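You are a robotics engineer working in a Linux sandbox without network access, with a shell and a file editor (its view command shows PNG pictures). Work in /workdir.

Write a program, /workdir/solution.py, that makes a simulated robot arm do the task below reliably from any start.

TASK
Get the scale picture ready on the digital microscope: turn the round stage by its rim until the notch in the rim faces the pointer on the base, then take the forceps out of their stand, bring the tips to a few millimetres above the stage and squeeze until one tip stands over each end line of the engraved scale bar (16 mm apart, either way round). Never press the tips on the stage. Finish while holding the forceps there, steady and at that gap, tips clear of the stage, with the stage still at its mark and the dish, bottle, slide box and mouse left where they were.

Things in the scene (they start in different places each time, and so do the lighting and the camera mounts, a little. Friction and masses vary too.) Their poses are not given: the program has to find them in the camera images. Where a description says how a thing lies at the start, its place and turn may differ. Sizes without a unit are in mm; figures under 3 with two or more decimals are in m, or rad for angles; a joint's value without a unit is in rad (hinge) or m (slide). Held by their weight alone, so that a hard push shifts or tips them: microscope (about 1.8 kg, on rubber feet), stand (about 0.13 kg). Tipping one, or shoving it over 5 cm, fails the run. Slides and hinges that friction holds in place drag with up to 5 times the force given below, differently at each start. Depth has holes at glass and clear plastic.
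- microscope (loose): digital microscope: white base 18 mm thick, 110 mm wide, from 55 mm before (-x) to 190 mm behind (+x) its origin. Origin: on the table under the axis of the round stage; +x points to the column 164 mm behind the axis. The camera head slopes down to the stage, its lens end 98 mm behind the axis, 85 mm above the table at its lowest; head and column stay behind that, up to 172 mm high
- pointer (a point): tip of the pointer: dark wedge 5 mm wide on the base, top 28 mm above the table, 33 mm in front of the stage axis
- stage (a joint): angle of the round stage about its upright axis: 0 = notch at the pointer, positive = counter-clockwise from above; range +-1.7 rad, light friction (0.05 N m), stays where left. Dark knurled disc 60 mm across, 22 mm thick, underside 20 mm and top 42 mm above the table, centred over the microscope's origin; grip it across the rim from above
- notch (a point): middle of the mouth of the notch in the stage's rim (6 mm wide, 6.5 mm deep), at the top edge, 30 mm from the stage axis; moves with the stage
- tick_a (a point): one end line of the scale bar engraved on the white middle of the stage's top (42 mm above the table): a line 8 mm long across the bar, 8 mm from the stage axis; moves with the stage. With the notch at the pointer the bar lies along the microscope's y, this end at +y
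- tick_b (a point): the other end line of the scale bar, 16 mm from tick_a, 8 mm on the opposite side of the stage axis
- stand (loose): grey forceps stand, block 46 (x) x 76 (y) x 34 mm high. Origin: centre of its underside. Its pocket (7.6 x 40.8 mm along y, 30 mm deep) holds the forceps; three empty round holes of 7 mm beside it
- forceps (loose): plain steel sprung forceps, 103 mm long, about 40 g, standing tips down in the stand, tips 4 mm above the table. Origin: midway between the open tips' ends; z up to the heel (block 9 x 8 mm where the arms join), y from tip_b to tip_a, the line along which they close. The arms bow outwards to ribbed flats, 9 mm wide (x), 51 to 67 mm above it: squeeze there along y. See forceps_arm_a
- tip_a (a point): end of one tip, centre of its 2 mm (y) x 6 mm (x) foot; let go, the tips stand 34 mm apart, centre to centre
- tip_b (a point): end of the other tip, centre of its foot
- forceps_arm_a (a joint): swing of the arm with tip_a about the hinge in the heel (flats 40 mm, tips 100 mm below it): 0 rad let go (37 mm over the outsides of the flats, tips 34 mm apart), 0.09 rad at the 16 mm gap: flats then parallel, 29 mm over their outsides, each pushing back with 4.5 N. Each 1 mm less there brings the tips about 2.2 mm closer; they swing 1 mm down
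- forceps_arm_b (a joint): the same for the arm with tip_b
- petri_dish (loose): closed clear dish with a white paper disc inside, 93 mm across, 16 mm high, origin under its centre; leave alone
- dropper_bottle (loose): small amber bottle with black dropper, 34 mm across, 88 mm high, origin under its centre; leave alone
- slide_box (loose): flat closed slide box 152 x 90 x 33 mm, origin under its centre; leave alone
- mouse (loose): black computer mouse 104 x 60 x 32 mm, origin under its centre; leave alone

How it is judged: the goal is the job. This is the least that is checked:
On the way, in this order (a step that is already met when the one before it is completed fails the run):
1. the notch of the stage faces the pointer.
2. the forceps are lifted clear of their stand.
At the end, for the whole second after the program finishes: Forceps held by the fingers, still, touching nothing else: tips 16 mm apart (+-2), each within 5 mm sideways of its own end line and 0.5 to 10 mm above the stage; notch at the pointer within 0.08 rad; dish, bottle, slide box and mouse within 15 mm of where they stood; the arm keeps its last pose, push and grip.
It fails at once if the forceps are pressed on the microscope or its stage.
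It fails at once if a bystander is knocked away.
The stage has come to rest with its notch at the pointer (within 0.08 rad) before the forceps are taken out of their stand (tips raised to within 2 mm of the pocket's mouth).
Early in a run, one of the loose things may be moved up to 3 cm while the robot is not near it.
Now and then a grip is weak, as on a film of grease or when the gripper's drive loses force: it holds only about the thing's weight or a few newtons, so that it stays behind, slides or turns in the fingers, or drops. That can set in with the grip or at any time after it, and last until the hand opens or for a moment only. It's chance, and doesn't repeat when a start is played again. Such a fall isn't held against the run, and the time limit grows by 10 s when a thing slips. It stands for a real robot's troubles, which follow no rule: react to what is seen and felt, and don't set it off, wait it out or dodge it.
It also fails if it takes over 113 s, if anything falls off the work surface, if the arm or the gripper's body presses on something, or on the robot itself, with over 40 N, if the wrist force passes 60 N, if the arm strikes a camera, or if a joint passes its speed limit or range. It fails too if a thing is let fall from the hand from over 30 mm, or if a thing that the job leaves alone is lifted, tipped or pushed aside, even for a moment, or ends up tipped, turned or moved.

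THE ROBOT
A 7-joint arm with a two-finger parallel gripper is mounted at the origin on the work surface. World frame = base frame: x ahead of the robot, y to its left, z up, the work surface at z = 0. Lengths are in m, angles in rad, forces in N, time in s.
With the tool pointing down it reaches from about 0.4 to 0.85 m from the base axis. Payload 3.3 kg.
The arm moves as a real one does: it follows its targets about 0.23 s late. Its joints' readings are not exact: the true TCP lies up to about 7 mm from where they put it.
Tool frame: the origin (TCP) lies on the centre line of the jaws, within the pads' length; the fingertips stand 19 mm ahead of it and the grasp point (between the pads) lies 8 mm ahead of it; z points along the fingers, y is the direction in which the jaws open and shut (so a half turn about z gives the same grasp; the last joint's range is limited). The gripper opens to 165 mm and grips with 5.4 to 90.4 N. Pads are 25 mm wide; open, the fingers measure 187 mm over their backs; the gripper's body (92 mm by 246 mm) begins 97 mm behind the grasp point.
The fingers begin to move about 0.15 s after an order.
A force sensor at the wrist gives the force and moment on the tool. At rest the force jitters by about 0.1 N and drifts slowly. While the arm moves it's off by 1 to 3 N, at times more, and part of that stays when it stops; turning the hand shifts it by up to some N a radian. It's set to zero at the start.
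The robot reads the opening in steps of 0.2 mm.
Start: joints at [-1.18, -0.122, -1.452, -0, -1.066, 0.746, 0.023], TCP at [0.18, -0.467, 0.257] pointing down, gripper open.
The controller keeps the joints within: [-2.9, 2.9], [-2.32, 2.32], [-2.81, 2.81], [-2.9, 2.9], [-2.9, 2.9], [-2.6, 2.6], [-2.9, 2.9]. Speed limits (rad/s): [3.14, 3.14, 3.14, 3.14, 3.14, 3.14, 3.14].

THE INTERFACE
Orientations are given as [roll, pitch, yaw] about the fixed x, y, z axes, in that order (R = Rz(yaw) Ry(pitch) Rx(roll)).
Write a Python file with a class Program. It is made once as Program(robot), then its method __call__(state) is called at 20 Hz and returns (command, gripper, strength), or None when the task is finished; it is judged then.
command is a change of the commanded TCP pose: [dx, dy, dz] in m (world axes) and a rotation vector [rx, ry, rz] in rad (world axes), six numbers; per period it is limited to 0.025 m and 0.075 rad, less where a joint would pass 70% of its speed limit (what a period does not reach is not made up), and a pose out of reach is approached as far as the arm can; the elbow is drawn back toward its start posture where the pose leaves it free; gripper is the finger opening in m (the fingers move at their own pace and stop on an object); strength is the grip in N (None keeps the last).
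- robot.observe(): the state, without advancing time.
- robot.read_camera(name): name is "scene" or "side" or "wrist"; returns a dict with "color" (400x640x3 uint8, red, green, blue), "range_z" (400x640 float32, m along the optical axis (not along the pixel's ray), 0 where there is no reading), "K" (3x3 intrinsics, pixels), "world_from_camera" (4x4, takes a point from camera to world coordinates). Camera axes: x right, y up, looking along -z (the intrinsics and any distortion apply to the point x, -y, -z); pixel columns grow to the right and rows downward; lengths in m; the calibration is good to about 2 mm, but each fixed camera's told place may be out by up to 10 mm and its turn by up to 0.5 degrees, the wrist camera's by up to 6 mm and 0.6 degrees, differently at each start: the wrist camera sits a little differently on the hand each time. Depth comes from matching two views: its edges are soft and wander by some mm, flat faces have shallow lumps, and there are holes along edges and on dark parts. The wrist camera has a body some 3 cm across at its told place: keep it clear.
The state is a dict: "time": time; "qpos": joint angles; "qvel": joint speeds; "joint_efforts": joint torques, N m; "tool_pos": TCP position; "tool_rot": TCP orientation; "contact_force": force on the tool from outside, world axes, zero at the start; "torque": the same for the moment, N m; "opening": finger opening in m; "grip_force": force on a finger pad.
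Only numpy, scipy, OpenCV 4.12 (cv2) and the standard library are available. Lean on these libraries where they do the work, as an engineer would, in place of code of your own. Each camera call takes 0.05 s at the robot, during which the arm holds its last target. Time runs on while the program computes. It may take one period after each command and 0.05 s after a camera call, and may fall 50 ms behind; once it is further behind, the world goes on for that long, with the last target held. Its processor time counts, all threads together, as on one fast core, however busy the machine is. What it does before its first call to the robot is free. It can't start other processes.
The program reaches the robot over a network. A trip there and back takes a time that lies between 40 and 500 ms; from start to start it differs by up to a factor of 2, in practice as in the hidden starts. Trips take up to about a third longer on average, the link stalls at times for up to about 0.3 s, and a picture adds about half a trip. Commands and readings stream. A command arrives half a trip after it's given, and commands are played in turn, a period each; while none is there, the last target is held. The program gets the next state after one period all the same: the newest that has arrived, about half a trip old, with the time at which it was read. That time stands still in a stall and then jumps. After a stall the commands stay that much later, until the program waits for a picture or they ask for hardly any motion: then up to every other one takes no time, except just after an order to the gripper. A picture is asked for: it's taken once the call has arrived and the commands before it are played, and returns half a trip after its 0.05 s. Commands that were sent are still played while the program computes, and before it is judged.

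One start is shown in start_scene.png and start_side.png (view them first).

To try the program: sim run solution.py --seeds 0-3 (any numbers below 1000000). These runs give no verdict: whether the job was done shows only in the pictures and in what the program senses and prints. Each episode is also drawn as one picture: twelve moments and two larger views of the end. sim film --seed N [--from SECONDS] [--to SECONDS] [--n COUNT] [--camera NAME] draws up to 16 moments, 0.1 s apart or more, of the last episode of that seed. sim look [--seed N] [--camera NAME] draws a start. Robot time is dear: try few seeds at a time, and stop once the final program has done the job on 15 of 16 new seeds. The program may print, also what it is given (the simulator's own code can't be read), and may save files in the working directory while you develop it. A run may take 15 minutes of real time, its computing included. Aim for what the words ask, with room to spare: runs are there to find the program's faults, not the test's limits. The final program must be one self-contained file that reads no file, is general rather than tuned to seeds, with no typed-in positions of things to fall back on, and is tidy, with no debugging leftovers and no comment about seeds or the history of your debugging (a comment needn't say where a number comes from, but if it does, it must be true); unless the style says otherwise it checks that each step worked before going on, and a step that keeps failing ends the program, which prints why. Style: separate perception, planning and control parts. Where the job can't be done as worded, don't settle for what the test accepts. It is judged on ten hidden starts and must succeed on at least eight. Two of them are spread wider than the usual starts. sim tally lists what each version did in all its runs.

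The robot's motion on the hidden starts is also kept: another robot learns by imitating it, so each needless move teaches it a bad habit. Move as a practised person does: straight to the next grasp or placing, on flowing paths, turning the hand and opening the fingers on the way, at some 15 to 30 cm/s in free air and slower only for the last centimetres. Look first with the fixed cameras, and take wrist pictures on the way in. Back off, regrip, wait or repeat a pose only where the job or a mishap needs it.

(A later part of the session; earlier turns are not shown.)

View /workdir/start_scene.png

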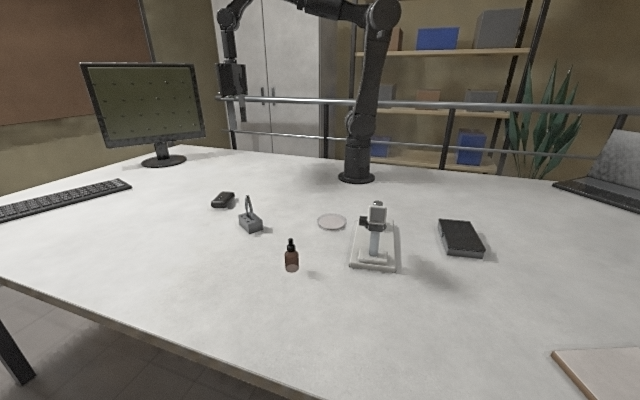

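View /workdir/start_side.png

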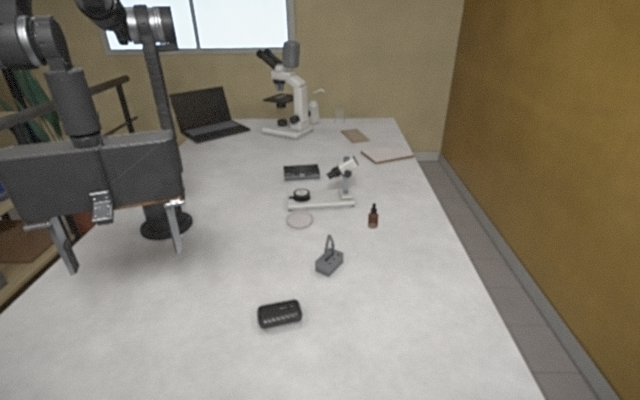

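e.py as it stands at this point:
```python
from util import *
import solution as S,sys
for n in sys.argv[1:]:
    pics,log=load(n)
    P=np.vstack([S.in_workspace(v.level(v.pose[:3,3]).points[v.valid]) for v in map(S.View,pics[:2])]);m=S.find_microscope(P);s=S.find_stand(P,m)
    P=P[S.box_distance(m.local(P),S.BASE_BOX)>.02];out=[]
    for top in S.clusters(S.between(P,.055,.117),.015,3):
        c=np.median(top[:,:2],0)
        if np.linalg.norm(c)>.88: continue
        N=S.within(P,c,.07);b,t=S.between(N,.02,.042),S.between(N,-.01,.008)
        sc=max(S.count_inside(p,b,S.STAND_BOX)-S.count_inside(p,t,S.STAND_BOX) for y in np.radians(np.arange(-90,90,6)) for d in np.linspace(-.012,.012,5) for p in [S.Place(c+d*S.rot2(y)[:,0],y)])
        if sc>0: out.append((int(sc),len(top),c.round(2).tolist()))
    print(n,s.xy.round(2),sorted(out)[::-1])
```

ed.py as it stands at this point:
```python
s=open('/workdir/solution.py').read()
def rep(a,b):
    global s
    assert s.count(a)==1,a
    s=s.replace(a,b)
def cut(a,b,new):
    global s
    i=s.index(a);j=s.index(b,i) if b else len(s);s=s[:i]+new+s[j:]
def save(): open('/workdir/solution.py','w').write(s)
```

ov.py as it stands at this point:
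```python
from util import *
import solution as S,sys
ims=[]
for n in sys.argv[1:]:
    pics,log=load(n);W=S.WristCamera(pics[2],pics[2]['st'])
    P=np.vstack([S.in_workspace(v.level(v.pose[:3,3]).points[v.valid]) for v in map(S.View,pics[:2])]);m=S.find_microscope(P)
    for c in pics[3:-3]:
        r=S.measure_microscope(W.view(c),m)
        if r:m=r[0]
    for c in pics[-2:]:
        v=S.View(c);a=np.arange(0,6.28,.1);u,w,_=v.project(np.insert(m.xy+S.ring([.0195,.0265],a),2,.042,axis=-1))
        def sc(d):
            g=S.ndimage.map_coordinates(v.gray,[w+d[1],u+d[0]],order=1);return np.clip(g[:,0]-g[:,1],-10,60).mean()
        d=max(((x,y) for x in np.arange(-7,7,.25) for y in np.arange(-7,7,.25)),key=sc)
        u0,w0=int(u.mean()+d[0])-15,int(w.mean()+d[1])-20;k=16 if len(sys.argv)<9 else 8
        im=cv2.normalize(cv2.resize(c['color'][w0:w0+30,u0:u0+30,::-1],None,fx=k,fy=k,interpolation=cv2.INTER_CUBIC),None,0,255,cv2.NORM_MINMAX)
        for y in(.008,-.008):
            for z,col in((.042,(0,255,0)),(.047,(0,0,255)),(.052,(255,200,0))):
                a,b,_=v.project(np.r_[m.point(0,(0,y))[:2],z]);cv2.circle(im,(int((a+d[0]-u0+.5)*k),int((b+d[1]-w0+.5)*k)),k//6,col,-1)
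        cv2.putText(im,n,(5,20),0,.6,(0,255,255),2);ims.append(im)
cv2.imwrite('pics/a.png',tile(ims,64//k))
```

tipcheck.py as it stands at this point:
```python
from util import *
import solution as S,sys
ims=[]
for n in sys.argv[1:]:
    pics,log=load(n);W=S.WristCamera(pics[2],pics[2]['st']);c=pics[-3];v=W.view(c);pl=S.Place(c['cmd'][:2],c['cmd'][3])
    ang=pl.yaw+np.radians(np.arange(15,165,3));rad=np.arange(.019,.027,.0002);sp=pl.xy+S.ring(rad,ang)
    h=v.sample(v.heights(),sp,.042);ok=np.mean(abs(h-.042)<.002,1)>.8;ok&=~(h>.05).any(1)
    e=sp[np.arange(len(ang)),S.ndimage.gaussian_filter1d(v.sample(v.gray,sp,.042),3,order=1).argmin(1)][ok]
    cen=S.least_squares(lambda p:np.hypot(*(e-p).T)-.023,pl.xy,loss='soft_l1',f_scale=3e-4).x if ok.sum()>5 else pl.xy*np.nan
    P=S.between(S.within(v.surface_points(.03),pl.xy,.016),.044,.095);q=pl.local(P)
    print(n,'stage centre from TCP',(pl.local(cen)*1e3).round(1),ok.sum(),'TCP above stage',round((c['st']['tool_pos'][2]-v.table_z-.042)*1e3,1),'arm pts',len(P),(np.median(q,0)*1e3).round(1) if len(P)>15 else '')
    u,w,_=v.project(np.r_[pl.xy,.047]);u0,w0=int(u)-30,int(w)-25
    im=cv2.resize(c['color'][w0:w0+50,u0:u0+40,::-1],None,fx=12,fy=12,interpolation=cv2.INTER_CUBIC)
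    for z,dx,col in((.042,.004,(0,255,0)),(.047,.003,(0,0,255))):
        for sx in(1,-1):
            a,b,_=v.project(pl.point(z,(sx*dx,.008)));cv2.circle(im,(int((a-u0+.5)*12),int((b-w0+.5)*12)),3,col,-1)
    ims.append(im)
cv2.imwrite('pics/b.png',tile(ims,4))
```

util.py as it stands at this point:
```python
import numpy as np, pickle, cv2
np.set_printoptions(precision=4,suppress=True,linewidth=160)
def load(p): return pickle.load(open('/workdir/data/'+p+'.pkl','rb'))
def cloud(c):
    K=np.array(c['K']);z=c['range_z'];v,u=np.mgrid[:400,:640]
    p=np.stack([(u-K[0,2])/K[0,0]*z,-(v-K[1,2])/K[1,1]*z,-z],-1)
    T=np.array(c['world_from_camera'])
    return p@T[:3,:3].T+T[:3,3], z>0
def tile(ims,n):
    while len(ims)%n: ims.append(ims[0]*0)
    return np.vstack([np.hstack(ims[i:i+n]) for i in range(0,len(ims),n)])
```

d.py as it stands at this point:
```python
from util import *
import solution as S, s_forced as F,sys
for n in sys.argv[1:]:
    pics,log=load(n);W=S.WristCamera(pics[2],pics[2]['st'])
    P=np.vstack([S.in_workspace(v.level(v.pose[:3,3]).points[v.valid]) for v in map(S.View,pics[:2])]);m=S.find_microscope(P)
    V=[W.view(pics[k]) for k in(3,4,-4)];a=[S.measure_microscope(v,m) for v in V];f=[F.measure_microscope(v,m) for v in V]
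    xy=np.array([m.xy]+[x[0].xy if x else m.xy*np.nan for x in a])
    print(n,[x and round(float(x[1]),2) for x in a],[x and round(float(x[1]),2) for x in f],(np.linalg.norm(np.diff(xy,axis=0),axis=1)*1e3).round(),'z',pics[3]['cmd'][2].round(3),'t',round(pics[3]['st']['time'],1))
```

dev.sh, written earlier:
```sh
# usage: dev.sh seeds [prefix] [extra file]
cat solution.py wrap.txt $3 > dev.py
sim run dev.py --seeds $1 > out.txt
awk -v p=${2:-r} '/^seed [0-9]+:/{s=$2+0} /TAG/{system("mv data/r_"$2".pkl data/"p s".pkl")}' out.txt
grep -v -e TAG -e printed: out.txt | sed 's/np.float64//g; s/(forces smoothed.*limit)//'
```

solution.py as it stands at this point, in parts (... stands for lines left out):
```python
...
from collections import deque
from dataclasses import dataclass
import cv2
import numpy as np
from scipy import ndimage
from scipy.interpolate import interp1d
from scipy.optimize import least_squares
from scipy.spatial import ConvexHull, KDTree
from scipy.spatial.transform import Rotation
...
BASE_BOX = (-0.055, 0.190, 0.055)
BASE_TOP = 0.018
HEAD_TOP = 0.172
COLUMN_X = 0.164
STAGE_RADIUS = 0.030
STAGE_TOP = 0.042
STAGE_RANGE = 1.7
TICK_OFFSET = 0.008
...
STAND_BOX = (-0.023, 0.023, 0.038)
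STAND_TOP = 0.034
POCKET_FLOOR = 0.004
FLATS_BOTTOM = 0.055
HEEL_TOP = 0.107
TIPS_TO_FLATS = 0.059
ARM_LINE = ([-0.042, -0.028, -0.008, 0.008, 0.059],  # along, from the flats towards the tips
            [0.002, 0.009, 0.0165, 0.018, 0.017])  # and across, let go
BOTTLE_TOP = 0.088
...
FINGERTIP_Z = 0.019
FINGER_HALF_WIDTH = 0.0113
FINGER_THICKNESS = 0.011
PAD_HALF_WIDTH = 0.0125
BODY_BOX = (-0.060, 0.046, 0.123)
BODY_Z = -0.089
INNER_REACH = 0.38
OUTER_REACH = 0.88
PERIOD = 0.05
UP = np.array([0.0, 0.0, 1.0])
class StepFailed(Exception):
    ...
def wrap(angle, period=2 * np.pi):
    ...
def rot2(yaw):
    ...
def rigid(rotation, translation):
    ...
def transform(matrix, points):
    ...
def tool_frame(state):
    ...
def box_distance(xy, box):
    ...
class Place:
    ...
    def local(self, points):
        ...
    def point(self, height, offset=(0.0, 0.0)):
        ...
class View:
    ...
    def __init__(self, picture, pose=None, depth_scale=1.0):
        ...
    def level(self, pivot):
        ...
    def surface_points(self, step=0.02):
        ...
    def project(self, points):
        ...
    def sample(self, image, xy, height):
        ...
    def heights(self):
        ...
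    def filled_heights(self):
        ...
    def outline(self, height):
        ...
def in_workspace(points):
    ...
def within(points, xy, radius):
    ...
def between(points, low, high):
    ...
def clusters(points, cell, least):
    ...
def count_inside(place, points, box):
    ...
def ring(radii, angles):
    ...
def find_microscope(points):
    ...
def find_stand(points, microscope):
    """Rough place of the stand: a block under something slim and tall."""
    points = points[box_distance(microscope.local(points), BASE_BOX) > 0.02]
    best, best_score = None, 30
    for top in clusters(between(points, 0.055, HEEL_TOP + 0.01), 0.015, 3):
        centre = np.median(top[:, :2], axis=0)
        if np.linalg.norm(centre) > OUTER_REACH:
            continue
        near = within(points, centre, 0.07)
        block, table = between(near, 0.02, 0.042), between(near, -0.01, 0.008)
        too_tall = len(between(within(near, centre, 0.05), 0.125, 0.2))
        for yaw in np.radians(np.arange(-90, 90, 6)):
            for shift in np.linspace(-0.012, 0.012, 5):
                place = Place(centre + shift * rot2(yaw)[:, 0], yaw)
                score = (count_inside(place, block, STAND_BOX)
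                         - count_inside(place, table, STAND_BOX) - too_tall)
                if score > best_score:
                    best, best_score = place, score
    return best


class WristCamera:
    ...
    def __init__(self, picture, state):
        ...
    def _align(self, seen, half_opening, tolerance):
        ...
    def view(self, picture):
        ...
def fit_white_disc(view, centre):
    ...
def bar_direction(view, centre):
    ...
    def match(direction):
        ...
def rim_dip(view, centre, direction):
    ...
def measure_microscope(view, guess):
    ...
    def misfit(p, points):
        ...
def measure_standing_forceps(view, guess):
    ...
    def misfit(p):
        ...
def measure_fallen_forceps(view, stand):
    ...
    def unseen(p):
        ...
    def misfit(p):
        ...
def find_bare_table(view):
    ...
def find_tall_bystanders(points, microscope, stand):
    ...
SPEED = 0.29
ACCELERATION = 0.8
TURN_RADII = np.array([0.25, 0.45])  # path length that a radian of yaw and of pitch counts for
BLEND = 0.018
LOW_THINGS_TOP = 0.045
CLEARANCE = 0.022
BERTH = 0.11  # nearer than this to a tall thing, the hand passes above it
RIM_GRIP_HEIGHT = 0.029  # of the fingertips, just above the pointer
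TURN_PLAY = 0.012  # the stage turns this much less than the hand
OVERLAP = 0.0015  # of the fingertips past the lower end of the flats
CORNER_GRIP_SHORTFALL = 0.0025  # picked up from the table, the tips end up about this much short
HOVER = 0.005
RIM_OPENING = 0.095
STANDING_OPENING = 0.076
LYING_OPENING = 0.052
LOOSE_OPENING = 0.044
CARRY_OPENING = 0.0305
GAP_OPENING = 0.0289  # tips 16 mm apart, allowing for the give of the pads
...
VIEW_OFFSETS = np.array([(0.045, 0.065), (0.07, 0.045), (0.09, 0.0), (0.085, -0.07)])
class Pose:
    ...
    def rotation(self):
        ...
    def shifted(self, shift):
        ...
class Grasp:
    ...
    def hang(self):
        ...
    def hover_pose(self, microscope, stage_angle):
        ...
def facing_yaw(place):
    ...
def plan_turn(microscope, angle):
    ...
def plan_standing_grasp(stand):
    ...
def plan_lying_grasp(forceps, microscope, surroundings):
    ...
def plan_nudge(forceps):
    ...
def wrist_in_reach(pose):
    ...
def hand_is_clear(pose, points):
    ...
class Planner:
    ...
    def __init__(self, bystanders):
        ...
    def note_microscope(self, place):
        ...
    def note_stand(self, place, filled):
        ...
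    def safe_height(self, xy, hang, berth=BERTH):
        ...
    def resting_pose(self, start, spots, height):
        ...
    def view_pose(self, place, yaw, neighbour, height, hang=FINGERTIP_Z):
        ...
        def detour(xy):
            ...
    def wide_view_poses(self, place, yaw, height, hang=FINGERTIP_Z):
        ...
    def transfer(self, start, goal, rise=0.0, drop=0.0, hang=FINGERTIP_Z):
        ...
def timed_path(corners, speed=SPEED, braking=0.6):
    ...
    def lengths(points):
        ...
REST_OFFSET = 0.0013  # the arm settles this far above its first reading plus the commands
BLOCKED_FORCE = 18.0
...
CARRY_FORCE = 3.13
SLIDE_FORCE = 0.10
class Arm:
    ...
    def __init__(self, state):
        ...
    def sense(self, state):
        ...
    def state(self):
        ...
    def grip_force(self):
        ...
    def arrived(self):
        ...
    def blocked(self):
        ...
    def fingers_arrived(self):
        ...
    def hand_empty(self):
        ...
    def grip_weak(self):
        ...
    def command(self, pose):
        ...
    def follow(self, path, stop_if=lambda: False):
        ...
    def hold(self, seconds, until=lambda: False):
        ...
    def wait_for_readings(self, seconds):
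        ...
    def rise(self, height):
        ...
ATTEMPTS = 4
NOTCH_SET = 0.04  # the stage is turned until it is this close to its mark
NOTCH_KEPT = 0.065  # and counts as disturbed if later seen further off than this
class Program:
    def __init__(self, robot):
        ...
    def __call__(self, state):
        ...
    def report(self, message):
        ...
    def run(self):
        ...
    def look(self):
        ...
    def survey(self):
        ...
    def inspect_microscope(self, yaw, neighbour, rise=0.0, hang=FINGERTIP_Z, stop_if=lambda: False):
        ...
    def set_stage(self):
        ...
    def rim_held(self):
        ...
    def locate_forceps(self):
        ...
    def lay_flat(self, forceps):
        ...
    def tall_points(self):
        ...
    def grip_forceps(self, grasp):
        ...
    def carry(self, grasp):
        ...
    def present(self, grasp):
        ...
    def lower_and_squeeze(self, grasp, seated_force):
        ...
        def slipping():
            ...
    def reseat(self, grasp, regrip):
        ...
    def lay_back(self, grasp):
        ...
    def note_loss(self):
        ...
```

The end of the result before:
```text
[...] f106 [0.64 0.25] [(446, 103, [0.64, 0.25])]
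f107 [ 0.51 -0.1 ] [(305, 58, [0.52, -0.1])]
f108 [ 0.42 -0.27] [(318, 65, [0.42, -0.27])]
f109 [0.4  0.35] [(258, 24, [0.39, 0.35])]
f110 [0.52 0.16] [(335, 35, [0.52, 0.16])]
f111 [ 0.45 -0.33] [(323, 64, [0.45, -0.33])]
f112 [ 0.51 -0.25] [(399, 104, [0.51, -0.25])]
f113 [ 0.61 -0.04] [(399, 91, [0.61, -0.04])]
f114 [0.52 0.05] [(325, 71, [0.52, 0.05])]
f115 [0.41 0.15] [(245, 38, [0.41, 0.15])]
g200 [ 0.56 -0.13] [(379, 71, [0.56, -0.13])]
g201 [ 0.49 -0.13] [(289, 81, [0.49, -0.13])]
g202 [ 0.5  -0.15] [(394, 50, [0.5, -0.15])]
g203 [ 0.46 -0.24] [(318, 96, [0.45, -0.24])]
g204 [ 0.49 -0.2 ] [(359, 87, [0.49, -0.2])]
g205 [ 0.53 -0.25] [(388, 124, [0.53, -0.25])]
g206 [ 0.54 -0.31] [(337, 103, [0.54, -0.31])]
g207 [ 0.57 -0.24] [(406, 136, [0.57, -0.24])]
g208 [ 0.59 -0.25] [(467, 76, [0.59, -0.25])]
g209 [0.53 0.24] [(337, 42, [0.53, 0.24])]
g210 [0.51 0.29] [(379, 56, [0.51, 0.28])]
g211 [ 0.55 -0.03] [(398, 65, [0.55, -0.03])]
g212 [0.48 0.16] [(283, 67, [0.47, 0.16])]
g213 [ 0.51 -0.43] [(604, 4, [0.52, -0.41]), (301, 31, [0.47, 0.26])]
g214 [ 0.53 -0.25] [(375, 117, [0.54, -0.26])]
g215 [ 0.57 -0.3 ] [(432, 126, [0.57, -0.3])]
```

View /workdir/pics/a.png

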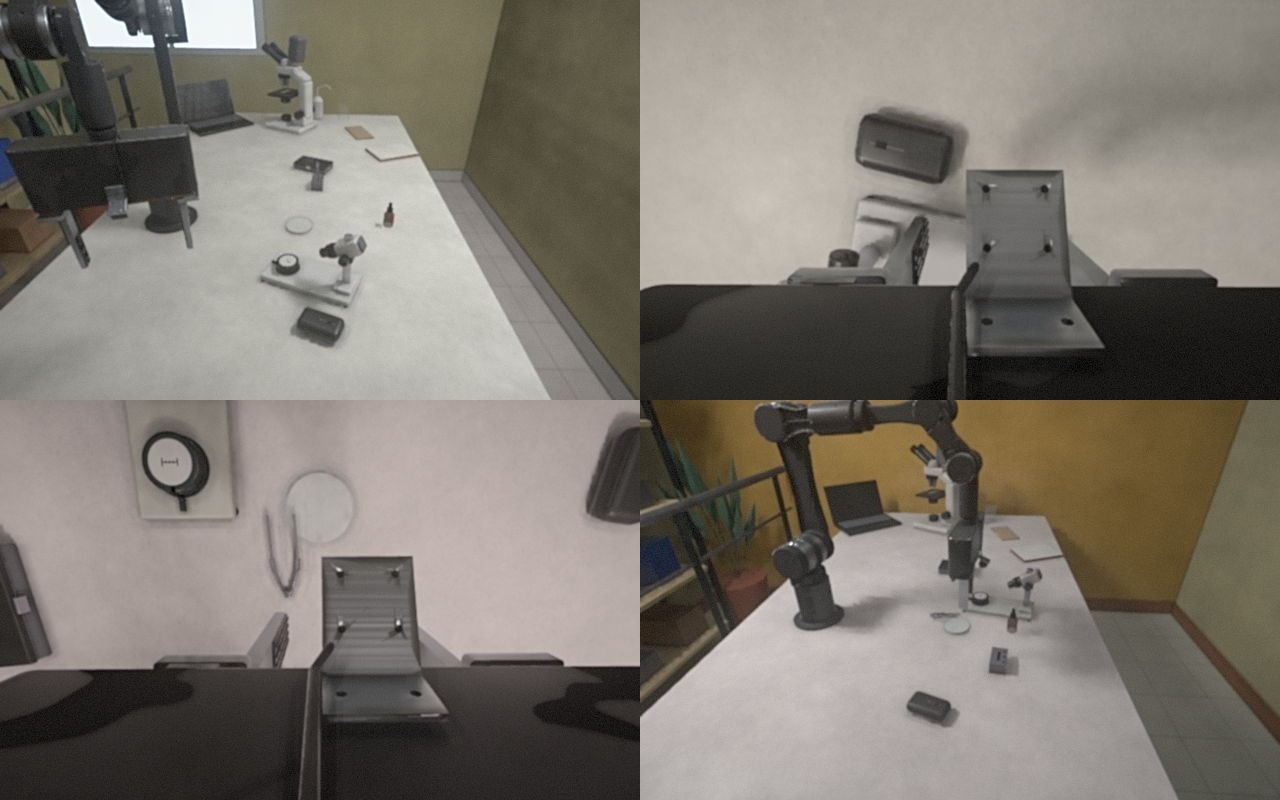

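```bash
cd /workdir; python3 e.py r{0..11} f{100..115} g{200..215} > before.txt; python3 - <<'E'
from ed import *
rep("best, best_score = None, 30","best, best_score = None, 500")
rep("""                score = (count_inside(place, block, STAND_BOX)
                         - count_inside(place, table, STAND_BOX) - too_tall)""","""                score = len(top) * (count_inside(place, block, STAND_BOX)
                                    - count_inside(place, table, STAND_BOX) - too_tall)""")
save()
E
python3 e.py r{0..11} f{100..115} g{200..215} | diff before.txt -
sim run solution.py --seeds 213 | grep -v drawn
bash dev.sh 400-415 h | grep -v drawn | paste -s | sed 's/\s\+/ /g; s/ seed /\nseed /g'; python3 ov.py h{400..415}; cp pics/a.png pics/c.png; python3 tipcheck.py h{400..415}
python3 - <<'E'
from util import *
ims=[]
for i in range(400,416):
    pics,_=load(f'h{i}');A,B=(cv2.cvtColor(c['color'],cv2.COLOR_RGB2GRAY) for c in(pics[0],pics[-2]));ims.append(np.dstack([A,A,B])[140:340,100:580])
cv2.imwrite('pics/c.png',np.vstack([cv2.imread('pics/c.png'),tile(ims,4)]))
import re;s=open('solution.py').read()
print('unused',[n for n in re.findall(r'^([A-Z_]+) =',s,re.M)+re.findall(r'def ([a-z]\w+)',s) if len(re.findall(r'\b'+n+r'\b',s))<2],re.findall(r'seed|pickle|open\(',s),s.count('\n'))
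E
```

View /workdir/pics/c.png

```text
42c42
< g213 [ 0.51 -0.43] [(604, 4, [0.52, -0.41]), (301, 31, [0.47, 0.26])]
---
> g213 [0.47 0.26] [(604, 4, [0.52, -0.41]), (301, 31, [0.47, 0.26])]
seed 213: ran (22.53 s, 0.11 s of it while the program computed)
  peaks (forces smoothed over 0.04 s; joint_speed as a share of its limit): {'wrist_N': 5.94, 'joint_speed': 0.29}
  printed:
    20.8 s: holding the forceps over the scale bar, notch +0.006 rad off
1 run
seed 400: ran (22.82 s, 0.18 s of it while the program computed) peaks : {'wrist_N': 6.41, 'joint_speed': 0.23} 19.4 s: holding the forceps over the scale bar, notch +0.001 rad off end 29.02 4.45 [ 0.3 0.2 -0. ]
seed 401: ran (22.67 s, 0.13 s of it while the program computed) peaks : {'wrist_N': 8.36, 'joint_speed': 0.3} 19.8 s: holding the forceps over the scale bar, notch -0.012 rad off end 29.02 4.48 [ 0. 0.3 -0.1]
seed 402: ran (21.9 s, 0.16 s of it while the program computed) peaks : {'wrist_N': 5.73, 'joint_speed': 0.29} 19.1 s: holding the forceps over the scale bar, notch -0.013 rad off end 29.02 4.46 [0.3 0.1 0.2]
seed 403: ran (22.68 s, 0.26 s of it while the program computed) peaks : {'wrist_N': 8.82, 'joint_speed': 0.3} 19.7 s: holding the forceps over the scale bar, notch +0.013 rad off end 29.02 4.38 [ 0.1 0.3 -0. ]
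seed 404: ran (24.55 s, 0.15 s of it while the program computed) peaks : {'wrist_N': 7.2, 'joint_speed': 0.34} 21.4 s: holding the forceps over the scale bar, notch -0.000 rad off end 29.02 4.37 [ 0.1 0.4 -0. ]
seed 405: ran (22.73 s, 0.23 s of it while the program computed) peaks : {'wrist_N': 5.82, 'joint_speed': 0.29} 19.7 s: holding the forceps over the scale bar, notch -0.049 rad off end 29.02 4.43 [ 0.1 0.3 -0. ]
seed 406: ran (21.93 s, 0.13 s of it while the program computed) peaks : {'wrist_N': 7.72, 'joint_speed': 0.44} 19.3 s: holding the forceps over the scale bar, notch -0.025 rad off end 29.02 4.5 [ 0.1 0.3 -0. ]
seed 407: ran (24.44 s, 0.14 s of it while the program computed) peaks : {'wrist_N': 5.87, 'joint_speed': 0.58} 21.1 s: holding the forceps over the scale bar, notch -0.000 rad off end 29.02 4.48 [0.2 0.3 0. ]
seed 408: ran (21.07 s, 0.13 s of it while the program computed) peaks : {'wrist_N': 6.39, 'joint_speed': 0.55} 18.3 s: holding the forceps over the scale bar, notch -0.003 rad off end 29.02 4.47 [ 0. 0.2 -0. ]
seed 409: ran (23.48 s, 0.13 s of it while the program computed) peaks : {'wrist_N': 5.82, 'joint_speed': 0.34} 20.8 s: holding the forceps over the scale bar, notch -0.011 rad off end 29.02 4.48 [0.5 0.5 0.4]
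seed 410: ran (26.75 s, 0.15 s of it while the program computed) peaks : {'wrist_N': 8.64, 'joint_speed': 0.48} 23.3 s: holding the forceps over the scale bar, notch +0.004 rad off end 29.02 4.5 [ 0.2 0.3 -0. ]
seed 411: ran (25.65 s, 0.08 s of it while the program computed) peaks : {'wrist_N': 8.54, 'joint_speed': 0.29} 22.1 s: holding the forceps over the scale bar, notch -0.003 rad off end 29.02 4.46 [ 0.1 0.3 -0. ]
seed 412: ran (22.37 s, 0.18 s of it while the program computed) peaks : {'wrist_N': 6.31, 'joint_speed': 0.3} 19.6 s: holding the forceps over the scale bar, notch -0.010 rad off end 29.02 4.41 [ 0.1 0.2 -0. ]
seed 413: ran (22.95 s, 0.13 s of it while the program computed) peaks : {'wrist_N': 7.1, 'joint_speed': 0.39} 20.2 s: holding the forceps over the scale bar, notch -0.029 rad off end 29.02 4.51 [0.3 0.6 0. ]
seed 414: ran (21.79 s, 0.15 s of it while the program computed) peaks : {'wrist_N': 5.86, 'joint_speed': 0.49} 18.9 s: holding the forceps over the scale bar, notch +0.001 rad off end 29.02 4.47 [ 0.2 0.3 -0.1]
seed 415: ran (21.96 s, 0.09 s of it while the program computed) peaks : {'wrist_N': 7.88, 'joint_speed': 0.24} 19.3 s: holding the forceps over the scale bar, notch -0.000 rad off end 29.02 4.47 [0.4 0.5 0. ] 16 run
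h400 stage centre from TCP [0.5 0. ] 22 TCP above stage 73.2 arm pts 20 [ 1.7 10.1]
h401 stage centre from TCP [ 0.1 -0. ] 6 TCP above stage 73.4 arm pts 0 
h402 stage centre from TCP [ 0.4 -0.2] 19 TCP above stage 73.5 arm pts 0 
h403 stage centre from TCP [0.2 0.1] 21 TCP above stage 73.1 arm pts 50 [ 1.2 10.3]
h404 stage centre from TCP [-0.3 -0.5] 26 TCP above stage 73.2 arm pts 63 [0.8 8.7]
h405 stage centre from TCP [0.9 1.3] 17 TCP above stage 73.0 arm pts 22 [ 0.2 12.6]
h406 stage centre from TCP [-0.6 -1. ] 22 TCP above stage 73.4 arm pts 13 
h407 stage centre from TCP [-0.5  0.2] 11 TCP above stage 73.3 arm pts 0 
h408 stage centre from TCP [nan nan] 0 TCP above stage 73.2 arm pts 0 
h409 stage centre from TCP [-0.5  0. ] 17 TCP above stage 73.2 arm pts 3 
h410 stage centre from TCP [-0.3 -0. ] 16 TCP above stage 73.1 arm pts 0 
h411 stage centre from TCP [0.3 0.8] 14 TCP above stage 73.0 arm pts 1 
h412 stage centre from TCP [-0.1  0. ] 13 TCP above stage 73.2 arm pts 0 
h413 stage centre from TCP [-0.1 -0.5] 9 TCP above stage 73.1 arm pts 0 
h414 stage centre from TCP [nan nan] 0 TCP above stage 73.3 arm pts 0 
h415 stage centre from TCP [nan nan] 0 TCP above stage 73.3 arm pts 0 
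unused [] [] 942
```

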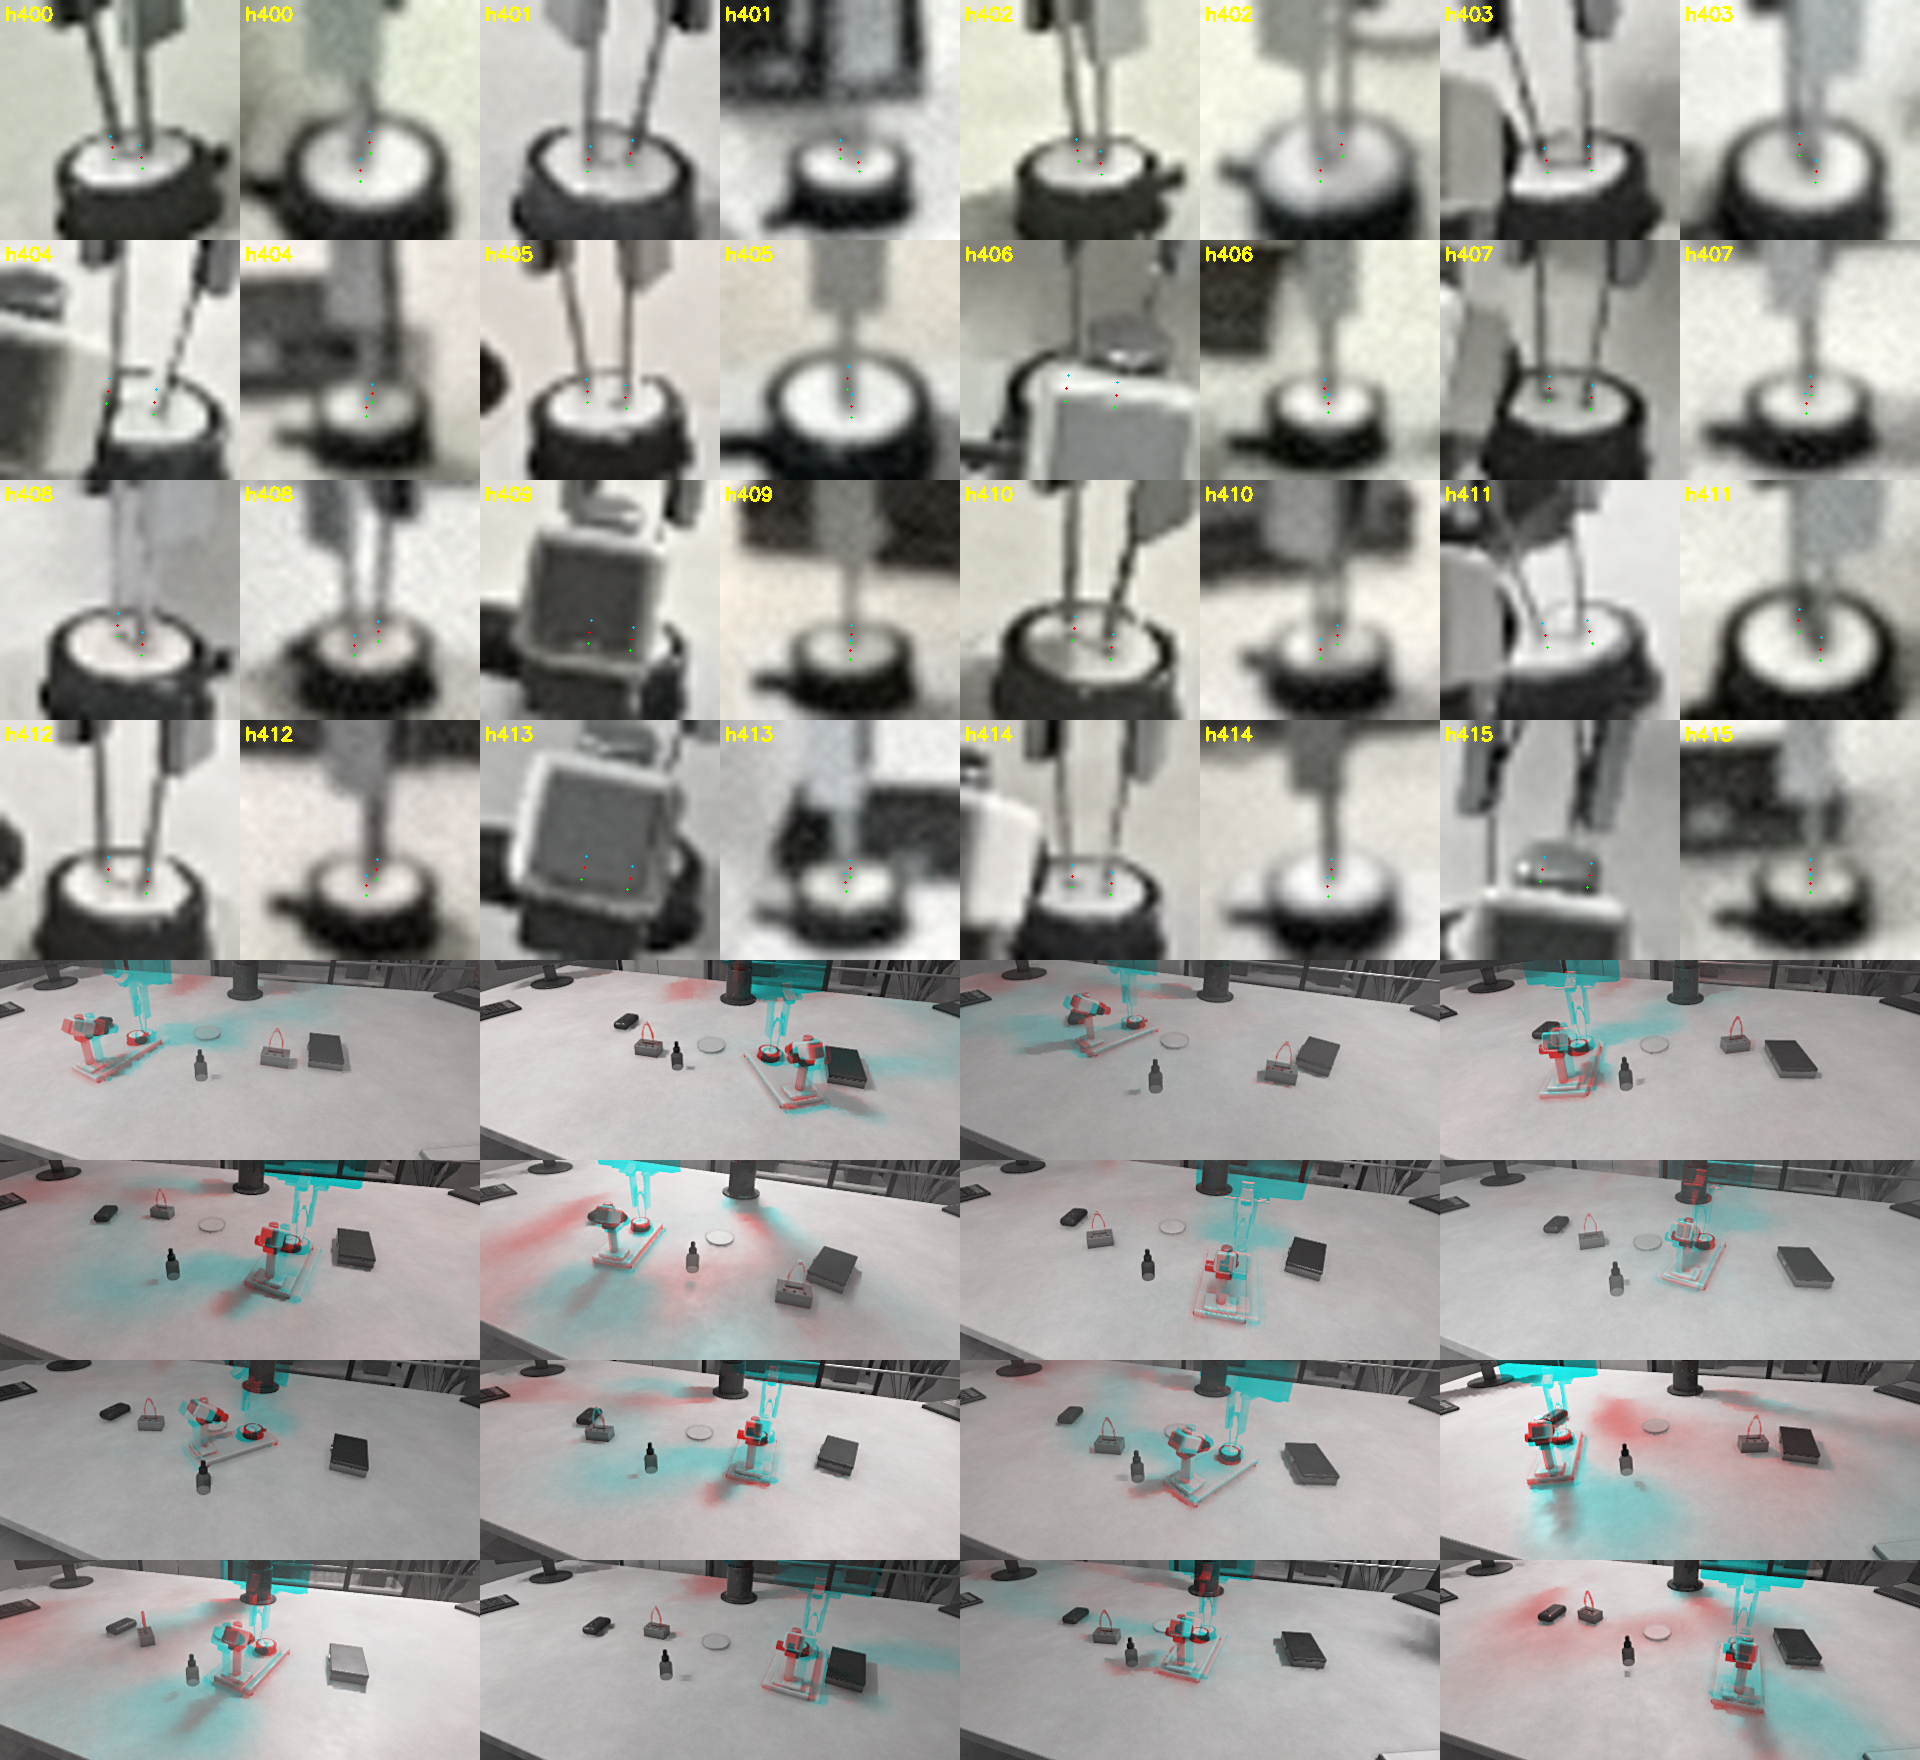

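```bash
cd /workdir; python3 d.py h405 h406 h413; python3 - <<'E'
from util import *
import solution as S
ims=[]
for n in('h405','h413'):
    pics,_=load(n);W=S.WristCamera(pics[2],pics[2]['st'])
    P=np.vstack([S.in_workspace(v.level(v.pose[:3,3]).points[v.valid]) for v in map(S.View,pics[:2])]);m=S.find_microscope(P)
    for k in(3,4,-4):
        v=W.view(pics[k]);r=S.measure_microscope(v,m);print(n,k,r[0].yaw,r[1]);u,w,_=v.project(np.r_[r[0].xy,.042])
        ims.append(cv2.resize(cv2.getRectSubPix(pics[k]['color'],(130,130),(round(u),round(w)))[...,::-1],None,fx=4,fy=4,interpolation=cv2.INTER_CUBIC))
cv2.imwrite('pics/a.png',tile(ims,3))
E
```

View /workdir/pics/a.png

```text
h405 [0.74, -0.03, -0.05] [0.74, None, -0.05] [ 3.  2. 19.] z 0.095 t 3.9
h406 [0.78, -0.01, -0.02] [0.78, -0.01, -0.02] [12.  2. 30.] z 0.095 t 4.6
h413 [1.13, -0.02, -0.03] [1.13, -0.02, -0.03] [29.  1.  0.] z 0.095 t 4.8
h405 3 0.1438525521715596 0.7427747078415599
h405 4 0.14260481487757753 -0.02741308424595168
h405 -4 0.14280896308440783 -0.0485611834767139
h413 3 -0.06931117221153786 1.1304713574240903
h413 4 -0.06861372042012459 -0.018652742179591897
h413 -4 -0.06855253808252745 -0.029185900029155
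```

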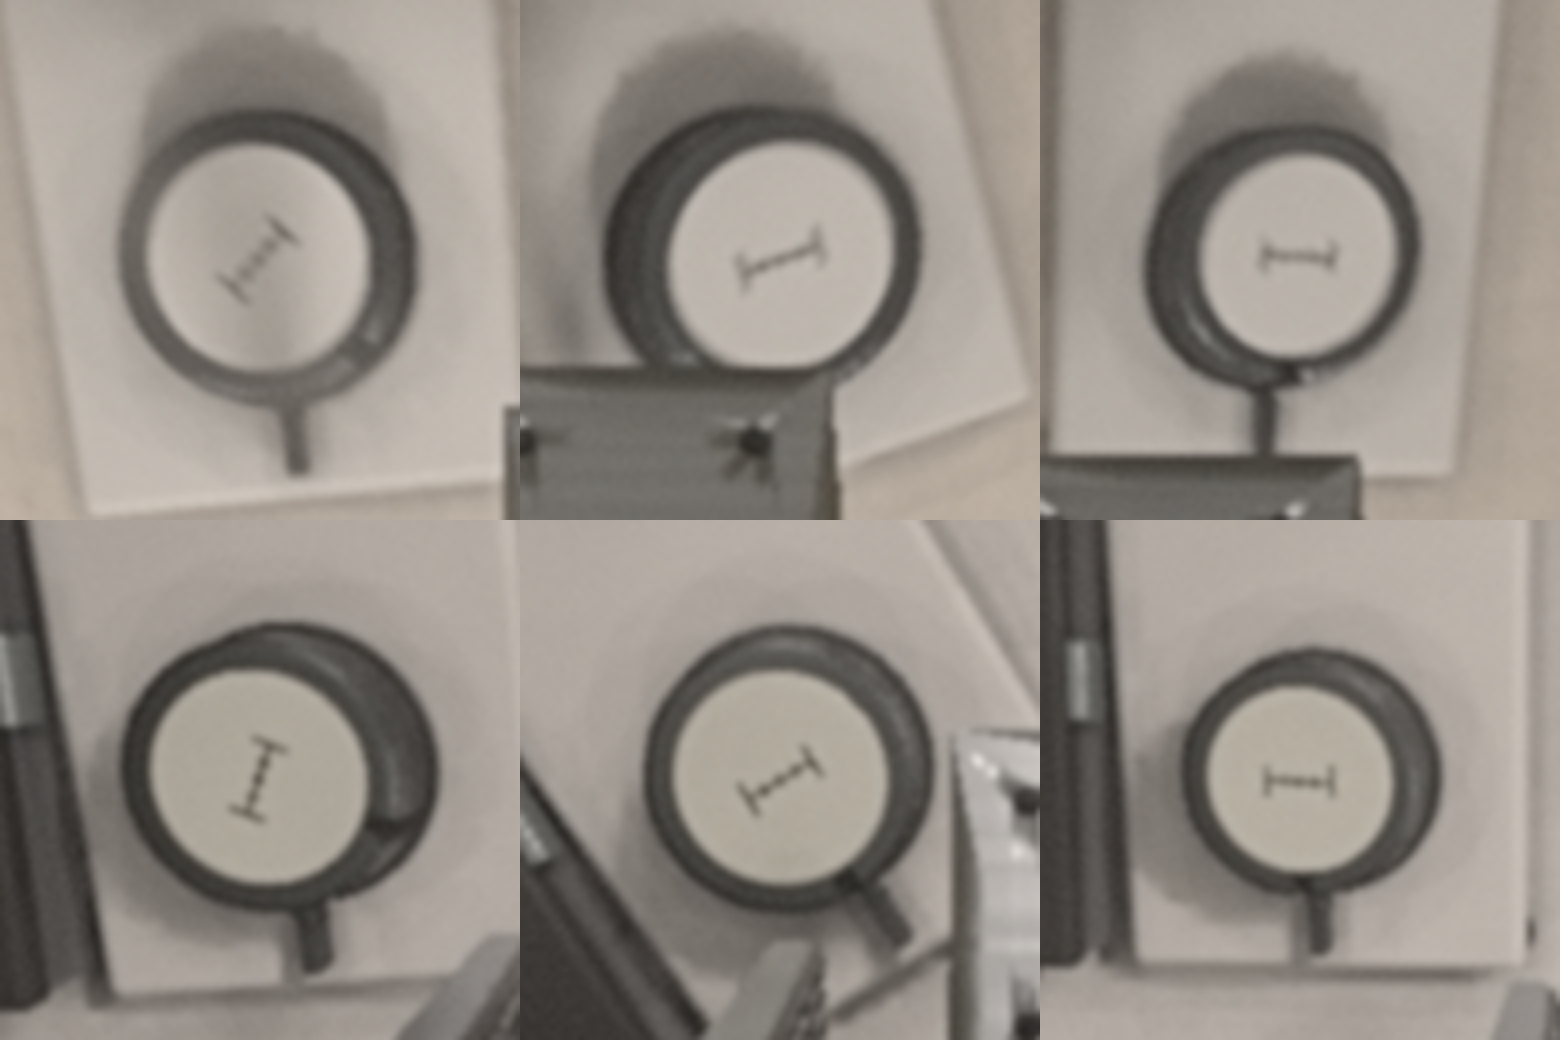

